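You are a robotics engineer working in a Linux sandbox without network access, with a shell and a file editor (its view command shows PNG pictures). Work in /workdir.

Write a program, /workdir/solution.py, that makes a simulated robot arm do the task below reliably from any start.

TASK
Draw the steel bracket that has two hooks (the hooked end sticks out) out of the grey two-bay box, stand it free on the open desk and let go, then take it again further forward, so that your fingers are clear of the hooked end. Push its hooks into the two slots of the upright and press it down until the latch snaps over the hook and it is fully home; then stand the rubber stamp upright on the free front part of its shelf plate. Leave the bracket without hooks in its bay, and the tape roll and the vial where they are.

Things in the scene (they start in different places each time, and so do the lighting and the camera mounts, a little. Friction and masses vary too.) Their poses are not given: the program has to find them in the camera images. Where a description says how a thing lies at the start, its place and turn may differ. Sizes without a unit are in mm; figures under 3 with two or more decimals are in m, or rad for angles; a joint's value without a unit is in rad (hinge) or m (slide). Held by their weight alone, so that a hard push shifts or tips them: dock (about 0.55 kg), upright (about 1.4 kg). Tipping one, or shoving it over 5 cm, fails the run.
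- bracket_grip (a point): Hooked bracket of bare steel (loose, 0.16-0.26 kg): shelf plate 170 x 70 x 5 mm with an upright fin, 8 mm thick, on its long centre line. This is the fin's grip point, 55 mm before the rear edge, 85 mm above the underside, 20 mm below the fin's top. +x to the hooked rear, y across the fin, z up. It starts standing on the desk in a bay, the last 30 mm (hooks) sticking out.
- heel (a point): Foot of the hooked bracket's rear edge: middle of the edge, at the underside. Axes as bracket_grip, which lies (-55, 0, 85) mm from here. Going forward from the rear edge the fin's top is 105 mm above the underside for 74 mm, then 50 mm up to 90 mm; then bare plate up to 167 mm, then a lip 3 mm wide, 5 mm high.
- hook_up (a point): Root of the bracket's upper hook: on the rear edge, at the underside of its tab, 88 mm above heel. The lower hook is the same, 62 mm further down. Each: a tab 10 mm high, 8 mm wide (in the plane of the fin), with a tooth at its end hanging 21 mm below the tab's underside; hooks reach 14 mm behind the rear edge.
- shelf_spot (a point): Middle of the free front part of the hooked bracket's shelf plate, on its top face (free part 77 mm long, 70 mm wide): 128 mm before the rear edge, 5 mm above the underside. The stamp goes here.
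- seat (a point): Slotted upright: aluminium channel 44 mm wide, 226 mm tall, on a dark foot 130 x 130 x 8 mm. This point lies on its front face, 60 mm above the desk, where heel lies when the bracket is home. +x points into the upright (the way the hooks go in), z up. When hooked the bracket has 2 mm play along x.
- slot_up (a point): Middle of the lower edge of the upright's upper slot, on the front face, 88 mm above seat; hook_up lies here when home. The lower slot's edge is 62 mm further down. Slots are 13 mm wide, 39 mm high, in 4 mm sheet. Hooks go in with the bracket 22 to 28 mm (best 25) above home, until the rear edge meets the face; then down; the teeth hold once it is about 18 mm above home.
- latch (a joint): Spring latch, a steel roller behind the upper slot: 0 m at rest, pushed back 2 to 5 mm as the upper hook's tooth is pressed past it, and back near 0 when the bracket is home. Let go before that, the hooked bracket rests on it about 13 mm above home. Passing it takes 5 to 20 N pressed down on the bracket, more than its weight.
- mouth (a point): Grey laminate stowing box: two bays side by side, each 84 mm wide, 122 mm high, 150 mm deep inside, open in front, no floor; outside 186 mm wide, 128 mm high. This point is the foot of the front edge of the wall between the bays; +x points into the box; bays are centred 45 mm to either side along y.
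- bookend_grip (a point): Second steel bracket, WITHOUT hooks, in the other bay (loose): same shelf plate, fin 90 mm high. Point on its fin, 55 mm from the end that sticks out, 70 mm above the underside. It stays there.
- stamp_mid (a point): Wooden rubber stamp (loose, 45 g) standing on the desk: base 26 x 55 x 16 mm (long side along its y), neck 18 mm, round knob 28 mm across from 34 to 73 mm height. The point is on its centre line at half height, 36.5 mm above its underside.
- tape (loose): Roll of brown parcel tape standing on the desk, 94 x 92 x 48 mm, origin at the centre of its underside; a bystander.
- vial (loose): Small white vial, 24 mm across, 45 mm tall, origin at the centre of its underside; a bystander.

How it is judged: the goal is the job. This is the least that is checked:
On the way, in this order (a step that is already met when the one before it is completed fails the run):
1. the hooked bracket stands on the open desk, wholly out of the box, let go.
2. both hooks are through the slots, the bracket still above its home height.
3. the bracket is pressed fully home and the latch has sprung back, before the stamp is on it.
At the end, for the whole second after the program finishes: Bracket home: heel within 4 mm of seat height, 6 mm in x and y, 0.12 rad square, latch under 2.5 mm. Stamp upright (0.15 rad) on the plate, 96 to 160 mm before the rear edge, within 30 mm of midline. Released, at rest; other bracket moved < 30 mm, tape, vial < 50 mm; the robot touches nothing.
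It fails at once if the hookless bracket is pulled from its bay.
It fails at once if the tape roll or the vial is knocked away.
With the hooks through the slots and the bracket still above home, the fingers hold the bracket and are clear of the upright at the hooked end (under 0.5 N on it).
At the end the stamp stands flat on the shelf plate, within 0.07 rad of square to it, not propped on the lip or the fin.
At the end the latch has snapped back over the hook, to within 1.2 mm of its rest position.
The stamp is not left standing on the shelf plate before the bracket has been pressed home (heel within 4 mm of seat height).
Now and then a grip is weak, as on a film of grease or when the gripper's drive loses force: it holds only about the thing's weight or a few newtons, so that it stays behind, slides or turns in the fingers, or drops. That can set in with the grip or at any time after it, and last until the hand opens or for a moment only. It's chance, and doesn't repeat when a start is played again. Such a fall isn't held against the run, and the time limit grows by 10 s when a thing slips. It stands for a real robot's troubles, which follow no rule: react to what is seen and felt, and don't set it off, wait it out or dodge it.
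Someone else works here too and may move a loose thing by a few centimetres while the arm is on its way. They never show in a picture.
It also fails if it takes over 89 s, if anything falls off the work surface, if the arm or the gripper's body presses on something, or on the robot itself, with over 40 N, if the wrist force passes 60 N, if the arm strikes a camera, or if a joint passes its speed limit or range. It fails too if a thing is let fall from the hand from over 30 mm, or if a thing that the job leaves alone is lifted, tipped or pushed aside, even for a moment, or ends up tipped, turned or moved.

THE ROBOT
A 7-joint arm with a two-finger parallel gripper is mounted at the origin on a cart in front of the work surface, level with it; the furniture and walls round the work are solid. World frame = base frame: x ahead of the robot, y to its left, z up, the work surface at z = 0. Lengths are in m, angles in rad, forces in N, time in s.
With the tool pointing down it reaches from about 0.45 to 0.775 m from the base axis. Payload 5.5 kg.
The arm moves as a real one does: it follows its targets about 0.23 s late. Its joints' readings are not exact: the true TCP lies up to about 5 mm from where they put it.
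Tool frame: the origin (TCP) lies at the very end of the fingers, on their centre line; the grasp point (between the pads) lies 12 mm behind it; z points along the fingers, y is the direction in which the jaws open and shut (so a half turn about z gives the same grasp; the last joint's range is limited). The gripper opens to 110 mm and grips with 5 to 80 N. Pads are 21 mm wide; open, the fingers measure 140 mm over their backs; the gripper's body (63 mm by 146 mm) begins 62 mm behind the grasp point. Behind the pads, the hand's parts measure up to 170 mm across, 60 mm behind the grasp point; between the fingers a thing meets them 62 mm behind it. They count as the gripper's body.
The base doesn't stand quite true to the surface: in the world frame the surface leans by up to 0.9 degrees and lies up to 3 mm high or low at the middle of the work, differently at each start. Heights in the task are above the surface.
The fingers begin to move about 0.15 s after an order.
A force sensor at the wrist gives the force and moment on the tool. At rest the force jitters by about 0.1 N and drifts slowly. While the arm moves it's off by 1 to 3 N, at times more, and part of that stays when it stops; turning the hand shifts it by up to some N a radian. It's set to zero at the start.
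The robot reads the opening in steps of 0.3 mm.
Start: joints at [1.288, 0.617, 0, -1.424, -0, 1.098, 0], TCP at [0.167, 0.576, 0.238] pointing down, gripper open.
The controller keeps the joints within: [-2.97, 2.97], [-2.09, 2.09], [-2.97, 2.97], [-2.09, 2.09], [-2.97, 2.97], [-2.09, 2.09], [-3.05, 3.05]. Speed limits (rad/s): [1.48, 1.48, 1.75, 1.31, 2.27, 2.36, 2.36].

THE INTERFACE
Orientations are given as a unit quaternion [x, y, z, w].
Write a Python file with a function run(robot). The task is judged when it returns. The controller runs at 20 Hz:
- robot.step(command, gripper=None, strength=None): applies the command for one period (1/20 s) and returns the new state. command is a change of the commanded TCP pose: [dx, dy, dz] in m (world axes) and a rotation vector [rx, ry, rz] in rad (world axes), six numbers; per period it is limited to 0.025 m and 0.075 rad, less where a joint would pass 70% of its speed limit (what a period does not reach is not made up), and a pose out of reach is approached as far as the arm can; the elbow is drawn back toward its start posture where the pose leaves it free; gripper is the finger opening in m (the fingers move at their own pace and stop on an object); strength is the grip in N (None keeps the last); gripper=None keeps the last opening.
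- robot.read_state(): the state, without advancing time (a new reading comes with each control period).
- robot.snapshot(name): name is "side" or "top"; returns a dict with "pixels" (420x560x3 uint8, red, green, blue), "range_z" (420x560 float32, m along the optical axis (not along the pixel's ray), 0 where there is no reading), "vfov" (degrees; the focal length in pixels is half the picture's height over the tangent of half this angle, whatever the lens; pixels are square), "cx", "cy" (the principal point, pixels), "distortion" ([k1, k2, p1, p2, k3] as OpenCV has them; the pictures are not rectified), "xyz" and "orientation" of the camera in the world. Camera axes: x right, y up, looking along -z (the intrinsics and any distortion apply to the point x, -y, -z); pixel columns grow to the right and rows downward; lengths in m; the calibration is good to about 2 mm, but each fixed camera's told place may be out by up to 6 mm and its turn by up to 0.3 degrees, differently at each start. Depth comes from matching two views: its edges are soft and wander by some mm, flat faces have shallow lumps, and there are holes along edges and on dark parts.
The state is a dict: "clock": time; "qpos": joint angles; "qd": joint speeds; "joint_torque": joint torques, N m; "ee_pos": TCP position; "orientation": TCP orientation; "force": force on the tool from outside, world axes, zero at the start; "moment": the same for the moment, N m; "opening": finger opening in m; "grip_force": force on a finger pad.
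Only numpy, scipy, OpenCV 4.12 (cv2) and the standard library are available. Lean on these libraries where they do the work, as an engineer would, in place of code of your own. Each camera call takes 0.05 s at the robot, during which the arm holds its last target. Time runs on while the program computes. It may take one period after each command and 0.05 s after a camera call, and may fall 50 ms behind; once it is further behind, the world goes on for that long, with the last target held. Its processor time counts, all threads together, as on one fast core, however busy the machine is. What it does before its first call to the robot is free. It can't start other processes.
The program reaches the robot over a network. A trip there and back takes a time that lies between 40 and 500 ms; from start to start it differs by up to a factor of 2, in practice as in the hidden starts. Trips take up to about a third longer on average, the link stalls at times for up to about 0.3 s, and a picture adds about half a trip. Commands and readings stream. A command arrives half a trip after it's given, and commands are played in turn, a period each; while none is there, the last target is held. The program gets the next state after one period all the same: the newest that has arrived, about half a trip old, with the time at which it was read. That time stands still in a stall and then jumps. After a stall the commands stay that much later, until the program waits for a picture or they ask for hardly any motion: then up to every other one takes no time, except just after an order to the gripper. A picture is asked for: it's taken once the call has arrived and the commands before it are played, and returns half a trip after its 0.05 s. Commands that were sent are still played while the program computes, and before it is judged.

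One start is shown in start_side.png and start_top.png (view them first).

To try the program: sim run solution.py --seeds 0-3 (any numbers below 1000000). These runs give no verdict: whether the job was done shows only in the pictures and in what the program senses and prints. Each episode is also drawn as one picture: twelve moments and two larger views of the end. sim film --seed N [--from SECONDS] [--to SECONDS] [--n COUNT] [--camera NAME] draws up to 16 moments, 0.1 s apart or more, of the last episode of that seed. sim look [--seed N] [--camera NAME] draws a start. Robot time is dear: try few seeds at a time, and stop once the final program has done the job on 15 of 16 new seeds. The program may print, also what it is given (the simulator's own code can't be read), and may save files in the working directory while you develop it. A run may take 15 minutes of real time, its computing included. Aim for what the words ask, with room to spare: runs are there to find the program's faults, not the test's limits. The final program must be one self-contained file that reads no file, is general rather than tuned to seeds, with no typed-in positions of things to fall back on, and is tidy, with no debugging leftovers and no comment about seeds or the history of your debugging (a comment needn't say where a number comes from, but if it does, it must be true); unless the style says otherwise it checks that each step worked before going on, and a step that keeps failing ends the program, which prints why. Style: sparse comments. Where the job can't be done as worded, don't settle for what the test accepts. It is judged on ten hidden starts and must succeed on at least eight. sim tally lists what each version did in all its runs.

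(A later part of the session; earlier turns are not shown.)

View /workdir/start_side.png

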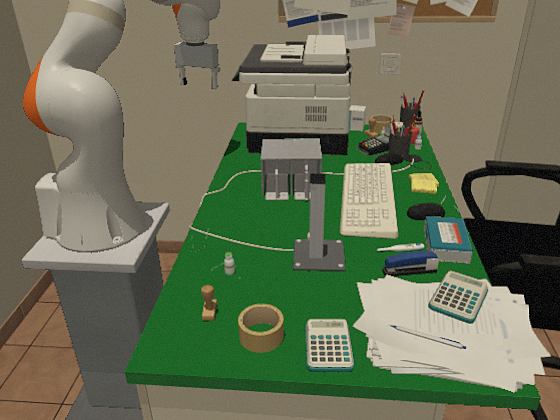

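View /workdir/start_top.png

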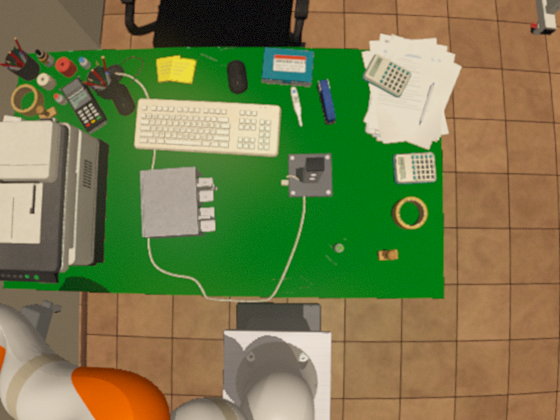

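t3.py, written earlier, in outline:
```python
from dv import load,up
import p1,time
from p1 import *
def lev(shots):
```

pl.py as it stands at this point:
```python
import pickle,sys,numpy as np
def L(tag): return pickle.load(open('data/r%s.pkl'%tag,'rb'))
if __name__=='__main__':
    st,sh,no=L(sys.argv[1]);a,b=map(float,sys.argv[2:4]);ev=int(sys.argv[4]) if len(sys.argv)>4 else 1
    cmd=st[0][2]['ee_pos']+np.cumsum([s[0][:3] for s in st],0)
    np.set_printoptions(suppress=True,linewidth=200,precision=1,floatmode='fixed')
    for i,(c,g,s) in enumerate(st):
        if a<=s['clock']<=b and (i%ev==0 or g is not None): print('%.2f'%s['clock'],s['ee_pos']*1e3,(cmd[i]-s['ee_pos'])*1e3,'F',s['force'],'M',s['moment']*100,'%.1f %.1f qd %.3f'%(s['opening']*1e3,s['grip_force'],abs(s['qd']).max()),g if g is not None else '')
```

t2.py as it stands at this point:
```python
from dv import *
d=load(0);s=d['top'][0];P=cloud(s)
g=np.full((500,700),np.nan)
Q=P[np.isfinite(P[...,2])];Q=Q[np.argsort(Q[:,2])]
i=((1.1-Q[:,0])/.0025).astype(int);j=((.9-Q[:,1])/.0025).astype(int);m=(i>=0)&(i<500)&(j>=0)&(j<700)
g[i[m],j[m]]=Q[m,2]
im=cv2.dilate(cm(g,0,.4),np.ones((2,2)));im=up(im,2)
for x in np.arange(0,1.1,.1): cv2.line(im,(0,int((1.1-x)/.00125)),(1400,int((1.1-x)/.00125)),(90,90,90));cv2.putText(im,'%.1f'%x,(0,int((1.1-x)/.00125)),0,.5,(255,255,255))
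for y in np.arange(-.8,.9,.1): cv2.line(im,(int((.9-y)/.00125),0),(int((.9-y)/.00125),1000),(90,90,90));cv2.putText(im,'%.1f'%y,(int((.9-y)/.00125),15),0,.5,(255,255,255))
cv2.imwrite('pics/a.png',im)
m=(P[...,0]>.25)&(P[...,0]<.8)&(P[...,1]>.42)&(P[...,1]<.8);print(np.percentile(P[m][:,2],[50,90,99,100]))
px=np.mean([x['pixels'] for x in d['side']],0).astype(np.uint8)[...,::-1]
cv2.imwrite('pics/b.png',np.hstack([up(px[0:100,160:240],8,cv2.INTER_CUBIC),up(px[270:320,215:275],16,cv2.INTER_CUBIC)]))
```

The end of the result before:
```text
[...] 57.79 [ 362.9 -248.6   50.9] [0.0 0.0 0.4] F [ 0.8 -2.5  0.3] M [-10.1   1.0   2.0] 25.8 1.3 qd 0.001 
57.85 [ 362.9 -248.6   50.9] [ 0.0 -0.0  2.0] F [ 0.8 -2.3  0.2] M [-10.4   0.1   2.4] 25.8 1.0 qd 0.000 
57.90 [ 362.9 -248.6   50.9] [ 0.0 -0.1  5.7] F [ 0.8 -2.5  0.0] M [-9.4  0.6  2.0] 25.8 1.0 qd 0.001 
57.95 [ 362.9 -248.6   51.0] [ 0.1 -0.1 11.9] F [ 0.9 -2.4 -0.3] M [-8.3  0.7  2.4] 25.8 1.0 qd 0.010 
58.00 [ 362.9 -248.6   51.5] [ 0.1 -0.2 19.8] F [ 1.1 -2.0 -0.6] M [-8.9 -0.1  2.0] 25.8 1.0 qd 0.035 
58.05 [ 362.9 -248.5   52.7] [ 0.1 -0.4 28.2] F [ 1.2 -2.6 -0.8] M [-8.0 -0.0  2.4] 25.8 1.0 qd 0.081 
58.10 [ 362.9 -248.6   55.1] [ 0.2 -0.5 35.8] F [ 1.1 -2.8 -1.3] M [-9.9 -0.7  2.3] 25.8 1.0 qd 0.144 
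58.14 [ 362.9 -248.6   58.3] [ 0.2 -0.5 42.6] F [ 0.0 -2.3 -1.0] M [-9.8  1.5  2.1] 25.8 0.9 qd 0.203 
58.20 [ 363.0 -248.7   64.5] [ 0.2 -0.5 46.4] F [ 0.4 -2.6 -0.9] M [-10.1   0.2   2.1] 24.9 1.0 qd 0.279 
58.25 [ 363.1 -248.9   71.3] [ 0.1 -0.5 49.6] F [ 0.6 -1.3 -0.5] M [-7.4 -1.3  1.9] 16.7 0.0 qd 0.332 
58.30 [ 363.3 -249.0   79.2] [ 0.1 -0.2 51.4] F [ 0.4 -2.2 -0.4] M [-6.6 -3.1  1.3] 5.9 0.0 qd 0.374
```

```bash
cd /workdir; cat > t6.py <<'E'
from t3 import *
from pl import L
import sys
class RR:
    def __init__(s,sh): s.sh=list(sh)
    def snapshot(s,n): return s.sh.pop(0)[2]
    def read_state(s): return s.state
def replay(tag):
    st,sh,no=L(tag); r=RR(sh); c=Cameras(r); r.state=st[0][2]; arm=Arm(r,*c.world_to_desk())
    out=[]
    for n,i,x in r.sh:
        arm.state=st[i-1][2]; out.append((n,View([x],*c.frames[n]),arm.pose,arm.state))
    return c,out,no
if __name__=='__main__':
  c,out,no=replay(sys.argv[1]); ims=[]
  for n,v,p,s in out:
    o=s['opening']*500
    H=[block((-31.5,31.5),(-73,73),(74,146)),block((-10.5,10.5),(o,o+15),(0,74)),block((-10.5,10.5),(-o-15,-o),(0,74))]
    im=draw(v,[(H,p)],shifted(p,z=.04),4); cv2.putText(im,'%.1f'%s['clock'],(0,20),0,.6,(255,255,255)); ims.append(im)
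  ims+= [ims[0]*0]*(-len(ims)%5)
  cv2.imwrite('pics/a.png',np.vstack([np.hstack(ims[i:i+5]) for i in range(0,len(ims),5)]))
E
python3 t6.py 38813
```

View /workdir/pics/a.png

```text
upright 3 0.95
```

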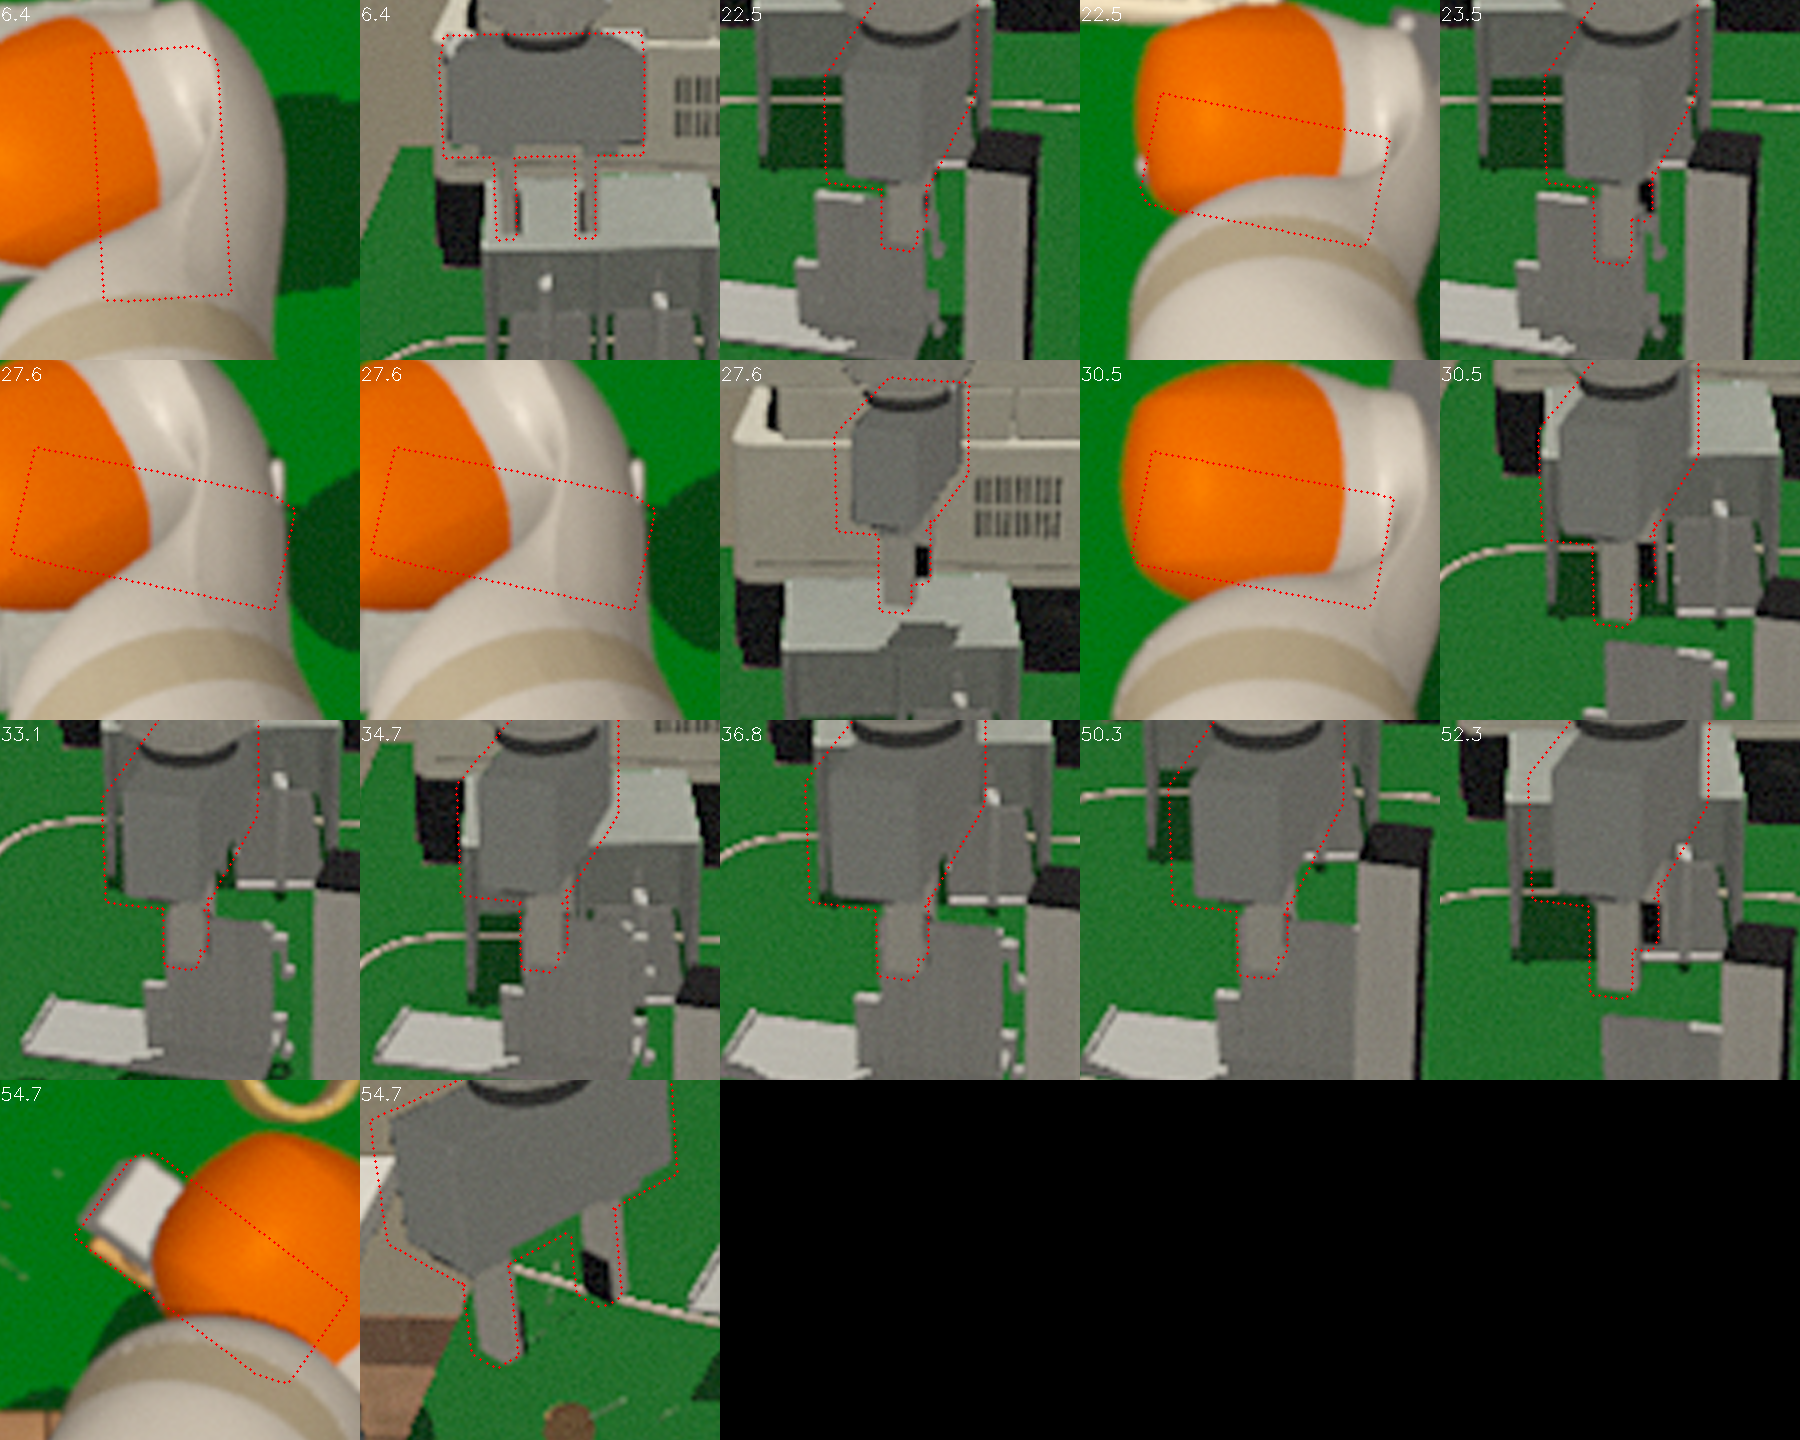

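```bash
cd /workdir; python3 pl.py 38813 0 28 8 | cut -c1-150; cat > t7.py <<'E'
from t6 import *
c,out,no=replay(sys.argv[1])
n,v,p,s=out[1]
b=find_box(c.first)
print(np.round((fit_outline([c.first_side],BOX,b,(.02,.02,0,0,0,0))[0]-b)*1e3,1))
o=s['opening']*500
H=[block((-10.5,10.5),(o,o+15),(3,60)),block((-10.5,10.5),(-o-15,-o),(3,60))]
pts,px,nr=v.outline(H,p); m=abs(nr[:,0])>.9; pts=pts[m]
g=np.linalg.norm(cv2.Sobel(v.rgb,cv2.CV_32F,1,0),axis=2)
for dy in np.arange(-12,12.1,1):
    q=v.project(to_desk(shifted(p,y=dy/1e3),pts)); print(dy,np.sqrt(ndimage.map_coordinates(g,q.T[::-1],order=1)).mean().round(2))
cv2.imwrite('pics/a.png',draw(v,[(H,p)],shifted(p,z=.02),12))
E
python3 t7.py 38813
```

View /workdir/pics/a.png

```text
0.67 [167.4 576.2 237.5] [0.0 0.0 0.0] F [-0.1  0.0  0.0] M [-0.2  0.0 -0.4] 110.5 0.0 qd 0.002 0.045
1.06 [166.1 571.7 237.4] [-12.8 -43.5  -0.4] F [ 0.4  2.3 -0.1] M [11.6 -3.6  0.3] 48.3 0.0 qd 0.261 
1.47 [144.9 499.1 237.3] [ -6.8 -57.8  -1.2] F [-0.1 -0.0 -0.4] M [-0.7  1.6  0.9] 45.1 0.0 qd 0.749 
1.87 [159.6 433.6 236.1] [ 43.9 -22.8  -0.5] F [ 0.1 -0.6 -0.1] M [-3.6  3.5  0.5] 45.1 0.0 qd 0.587 
2.27 [223.1 399.9 235.3] [ 43.9 -27.8  -0.4] F [0.6 0.4 0.8] M [-1.6 -1.9  0.5] 45.1 0.0 qd 0.682 
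2.67 [284.6 358.5 234.7] [ 38.5 -34.9  -0.4] F [ 1.3 -0.8 -0.4] M [-2.9 -4.2  1.0] 45.1 0.0 qd 0.695 
3.07 [339.4 312.3 230.7] [ 36.3 -17.3 -17.3] F [ 1.2 -1.8  0.9] M [-12.2  -4.9   2.3] 45.1 0.0 qd 0.738 
3.47 [391.1 291.2 203.4] [ 36.1 -11.2 -23.1] F [ 0.6 -2.6  0.1] M [-9.4 -1.5  2.6] 45.1 0.0 qd 0.817 
3.87 [442.0 276.2 171.1] [ 20.9  -6.5 -13.6] F [ 1.5 -2.8 -0.9] M [-11.7  -3.1   2.6] 45.1 0.0 qd 0.777 
4.27 [462.0 269.9 157.9] [ 1.0 -0.3 -0.6] F [ 0.4 -3.4 -0.2] M [-11.8  -1.3   2.6] 45.1 0.0 qd 0.140 
4.66 [463.0 269.6 157.3] [0.1 0.0 0.0] F [-0.2 -3.2 -0.2] M [-11.6   1.4   3.5] 45.1 0.0 qd 0.128 
5.07 [463.0 269.6 157.3] [0.0 0.0 0.0] F [-0.3 -3.2 -0.3] M [-11.7   1.0   2.8] 45.1 0.0 qd 0.113 
5.47 [463.0 269.6 157.3] [0.0 0.0 0.0] F [-0.3 -3.1 -0.2] M [-11.1   0.8   3.0] 45.1 0.0 qd 0.098 
5.87 [463.0 269.7 157.3] [0.0 0.0 0.0] F [-0.2 -3.2 -0.2] M [-11.5   1.7   2.8] 45.1 0.0 qd 0.085 
6.27 [463.0 269.6 157.3] [0.0 0.0 0.0] F [-0.2 -3.3 -0.3] M [-11.9   1.0   3.1] 45.1 0.0 qd 0.075 
6.94 [463.0 269.7 157.2] [-0.0  0.1 -7.3] F [-0.3 -3.1  0.2] M [-11.4   1.4   2.6] 45.1 0.0 qd 0.037 
7.34 [463.0 269.8 143.6] [ -0.1   0.2 -13.7] F [ 0.5 -3.5  0.0] M [-12.4   1.1   2.6] 45.1 0.0 qd 0.100 
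7.74 [463.0 270.0 123.8] [ -0.1   0.2 -14.0] F [-0.3 -2.6 -0.1] M [-10.8   0.8   2.8] 45.1 0.0 qd 0.102 
8.14 [462.9 270.2 103.8] [ -0.1   0.2 -14.0] F [-0.6 -3.2 -0.1] M [-10.5   1.5   1.9] 45.1 0.0 qd 0.099 
8.54 [462.8 270.4  88.7] [ 0.0  0.0 -1.4] F [ 0.1 -3.0 -0.4] M [-10.5   0.2   2.5] 45.1 0.0 qd 0.035 
8.73 [462.8 270.4  87.6] [ 0.0  0.0 -0.3] F [ 0.1 -3.0  0.0] M [-11.4   0.5   2.6] 45.1 0.0 qd 0.030 0.0
8.94 [462.8 270.4  87.4] [-0.0  0.0 -0.0] F [-0.1 -3.1 -0.1] M [-11.1   0.4   2.8] 38.1 0.0 qd 0.029 
9.34 [462.8 270.4  87.4] [ 0.2 -0.0  1.5] F [-0.1 -3.1  0.9] M [-12.2  10.1   3.6] 7.6 69.6 qd 0.025 
9.74 [463.3 270.4  91.0] [0.3 0.0 1.4] F [-0.2 -3.3 -2.3] M [-24.4  -0.7   2.7] 7.6 69.6 qd 0.023 
10.14 [463.5 270.4  92.2] [0.1 0.0 0.1] F [-0.2 -3.2 -2.2] M [-24.6  -0.0   2.8] 7.6 69.6 qd 0.019 
10.54 [463.5 270.4  92.3] [0.1 0.0 0.1] F [-0.1 -3.3 -2.1] M [-24.4   0.8   3.0] 7.6 69.6 qd 0.017 
10.94 [463.5 270.4  92.3] [0.1 0.0 0.1] F [-0.1 -3.3 -2.1] M [-24.5   0.6   2.9] 7.6 69.6 qd 0.014 
11.34 [463.5 270.4  92.3] [0.1 0.0 0.1] F [-0.1 -3.2 -2.2] M [-24.9  -0.6   2.8] 7.6 69.6 qd 0.013 
11.74 [463.5 270.4  92.3] [0.1 0.1 0.1] F [-0.2 -3.3 -2.2] M [-24.1  -0.0   2.8] 7.6 69.6 qd 0.011 
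12.14 [463.5 270.4  92.3] [ 0.1 -0.1  0.1] F [-0.1 -3.3 -2.2] M [-24.6  -0.1   2.6] 7.6 69.6 qd 0.009 
12.54 [463.8 266.8  92.4] [  2.4 -26.2   0.7] F [-0.1 -1.7 -2.2] M [-17.1   0.6   2.9] 7.6 69.6 qd 0.081 
12.94 [466.8 234.1  93.2] [  2.8 -33.3   1.9] F [-0.1 -3.3 -2.4] M [-23.5   0.1   3.3] 7.6 69.6 qd 0.180 
13.34 [470.4 194.6  95.8] [  2.8 -33.4   3.4] F [ 0.1 -3.1 -2.2] M [-22.9   1.1   2.8] 7.6 69.6 qd 0.192 
13.74 [473.9 155.0  99.3] [  2.8 -33.6   0.4] F [-0.6 -2.8 -2.0] M [-23.0  -0.1   2.5] 7.6 69.6 qd 0.199 
14.13 [477.3 116.1  99.5] [  1.8 -21.9  -0.2] F [-0.4 -3.0 -2.5] M [-24.9   0.2   2.5] 7.6 69.6 qd 0.198 
14.54 [479.0  95.3  99.3] [ 0.1 -1.1  0.0] F [-0.1 -3.5 -2.3] M [-24.5   0.2   2.4] 7.6 69.6 qd 0.024 
14.94 [479.0  94.1  99.3] [ 3.0 -3.4 -0.2] F [-0.3 -3.2 -2.5] M [-22.1   0.5   2.1] 7.6 69.6 qd 0.019 
15.34 [487.7  84.1  98.5] [ 13.6 -16.0  -1.0] F [-0.6 -3.0 -3.2] M [-20.7  -2.3   2.4] 7.6 69.6 qd 0.850 
15.74 [506.8  61.5  96.9] [ 14.7 -17.4  -1.0] F [ 2.0 -2.5 -1.7] M [-18.6  -7.4   1.6] 7.6 69.6 qd 0.998 
16.14 [527.3  37.4  95.3] [ 12.8 -15.1  -0.9] F [ 1.7 -2.0 -2.7] M [-14.1 -12.8   1.9] 7.6 69.6 qd 1.018 
16.54 [540.1  22.3  94.3] [ 1.0 -1.1  0.0] F [ 1.3 -1.6 -2.5] M [ -9.6 -16.5   1.7] 7.6 69.6 qd 0.217 
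16.94 [541.0  21.2  94.3] [ 0.1 -0.0  0.1] F [ 1.1 -1.6 -2.6] M [ -7.8 -14.5   1.0] 7.6 69.6 qd 0.071 
17.34 [541.1  21.1  94.3] [0.0 0.0 0.1] F [ 1.2 -1.6 -2.4] M [ -8.9 -13.4   0.9] 7.6 69.6 qd 0.065 
17.74 [541.1  21.2  94.3] [0.0 0.0 0.1] F [ 1.0 -1.7 -2.4] M [ -8.5 -14.4   1.2] 7.6 69.6 qd 0.057 
18.14 [541.1  21.2  94.3] [0.0 0.0 0.1] F [ 1.1 -1.7 -2.3] M [ -8.5 -14.2   1.1] 7.6 69.6 qd 0.049 
18.54 [541.1  21.2  94.3] [0.0 0.0 0.1] F [ 1.2 -1.7 -2.4] M [ -9.1 -14.5   1.2] 7.6 69.6 qd 0.043 
18.94 [541.1  21.2  94.3] [ 0.0  0.0 -0.4] F [ 1.2 -1.8 -2.4] M [ -8.8 -14.2   1.3] 7.6 69.6 qd 0.038 
19.34 [541.1  21.2  93.0] [ 0.0  0.0 -3.2] F [ 1.0 -1.7 -2.7] M [ -8.5 -13.3   0.8] 7.6 69.6 qd 0.034 
19.74 [541.1  21.2  89.2] [ 0.0  0.0 -3.4] F [ 1.0 -1.5 -2.0] M [ -8.7 -13.4   0.9] 7.6 69.6 qd 0.031 
20.14 [541.1  21.3  85.4] [-0.0 -0.0  1.4] F [ 2.8 -1.7  5.7] M [-6.6 63.9  0.6] 7.6 69.6 qd 0.026 
20.54 [541.0  21.2  86.5] [0.1 0.0 0.3] F [ 0.9 -1.8  0.5] M [-11.4  43.5   3.1] 7.6 69.8 qd 0.022 
20.94 [541.0  21.2  86.8] [0.1 0.0 0.0] F [ 1.1 -1.8 -0.1] M [-10.8  33.0   3.2] 7.6 69.8 qd 0.020 
21.34 [541.0  21.2  86.8] [0.1 0.0 0.0] F [ 1.2 -1.8 -0.0] M [-9.3 28.6  2.3] 7.6 69.8 qd 0.016 
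21.74 [541.0  21.2  86.8] [0.1 0.0 0.0] F [ 1.2 -1.8 -0.0] M [-9.7 27.9  2.2] 7.6 69.8 qd 0.014 
22.14 [541.0  21.2  86.8] [0.1 0.0 0.0] F [ 1.4 -1.6  0.0] M [-9.0 28.1  1.9] 7.6 69.8 qd 0.012 
22.54 [541.0  21.2  86.8] [0.1 0.0 0.0] F [ 1.4 -1.8  0.0] M [-8.9 27.2  2.3] 7.6 69.8 qd 0.011 
22.94 [541.0  21.2  86.8] [0.1 0.0 0.0] F [ 1.4 -1.6  0.1] M [-9.3 27.6  2.2] 7.6 69.8 qd 0.004 0.045
23.29 [541.1  21.2  86.8] [-0.0 -0.0  0.0] F [ 1.5 -1.5 -0.1] M [-5.3 -3.7  1.5] 43.4 0.0 qd 0.008 
23.81 [541.1  21.2  86.8] [ 0.0 -0.0  2.5] F [ 1.4 -1.5 -0.1] M [-5.2 -3.6  1.9] 45.1 0.0 qd 0.005 
24.06 [541.0  21.2  90.3] [-0.5  6.2 76.9] F [ 1.0 -1.4 -2.6] M [-6.3 -3.7  1.9] 45.1 0.0 qd 0.118 
24.63 [540.9  26.3 155.8] [-11.9  93.2  19.6] F [ 1.4 -3.1  0.8] M [-17.8  -3.7   1.3] 45.1 0.0 qd 0.234 
25.03 [531.9 102.6 174.6] [-15.4 116.0   2.0] F [ 1.7 -2.0 -1.6] M [-7.5 -3.3  1.6] 45.1 0.0 qd 0.456 
25.43 [519.8 200.9 176.4] [-13.4  98.6   1.1] F [ 0.6 -1.3 -0.6] M [-6.8 -2.8  1.9] 45.1 0.0 qd 0.443 
25.83 [508.5 286.7 177.4] [-2.3 14.6  0.2] F [ 1.3 -0.2  0.4] M [ 4.8 -2.1  1.7] 45.1 0.0 qd 0.190 
26.23 [506.3 300.8 177.5] [-0.1  0.5  0.0] F [ 1.1 -1.7 -0.0] M [-6.4 -4.0  1.6] 45.1 0.0 qd 0.018 
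26.63 [506.2 301.3 177.6] [-0.0  0.0  0.0] F [ 1.1 -1.8 -0.3] M [-7.5 -3.5  2.2] 45.1 0.0 qd 0.013 
26.92 [506.2 301.3 177.6] [-0.0 -0.0  0.0] F [ 1.1 -1.9 -0.2] M [-8.0 -4.3  1.8] 45.1 0.0 qd 0.009 
27.43 [506.2 301.3 177.6] [ 0.0 -0.0  0.0] F [ 1.1 -1.9 -0.2] M [-8.3 -3.1  1.3] 45.1 0.0 qd 0.008 
upright 3 0.95
box 1 0.77
[-3.  -5.6  0.   0.   0.   0. ]
-12.0 11.87
-11.0 12.15
-10.0 11.84
-9.0 11.91
-8.0 11.75
-7.0 11.74
-6.0 10.79
-5.0 9.35
-4.0 8.38
-3.0 8.97
-2.0 9.63
-1.0 9.95
0.0 11.3
1.0 12.21
2.0 13.86
3.0 14.1
4.0 13.91
5.0 12.83
6.0 11.69
7.0 10.34
8.0 8.81
9.0 7.78
10.0 6.56
11.0 5.58
12.0 6.27
```

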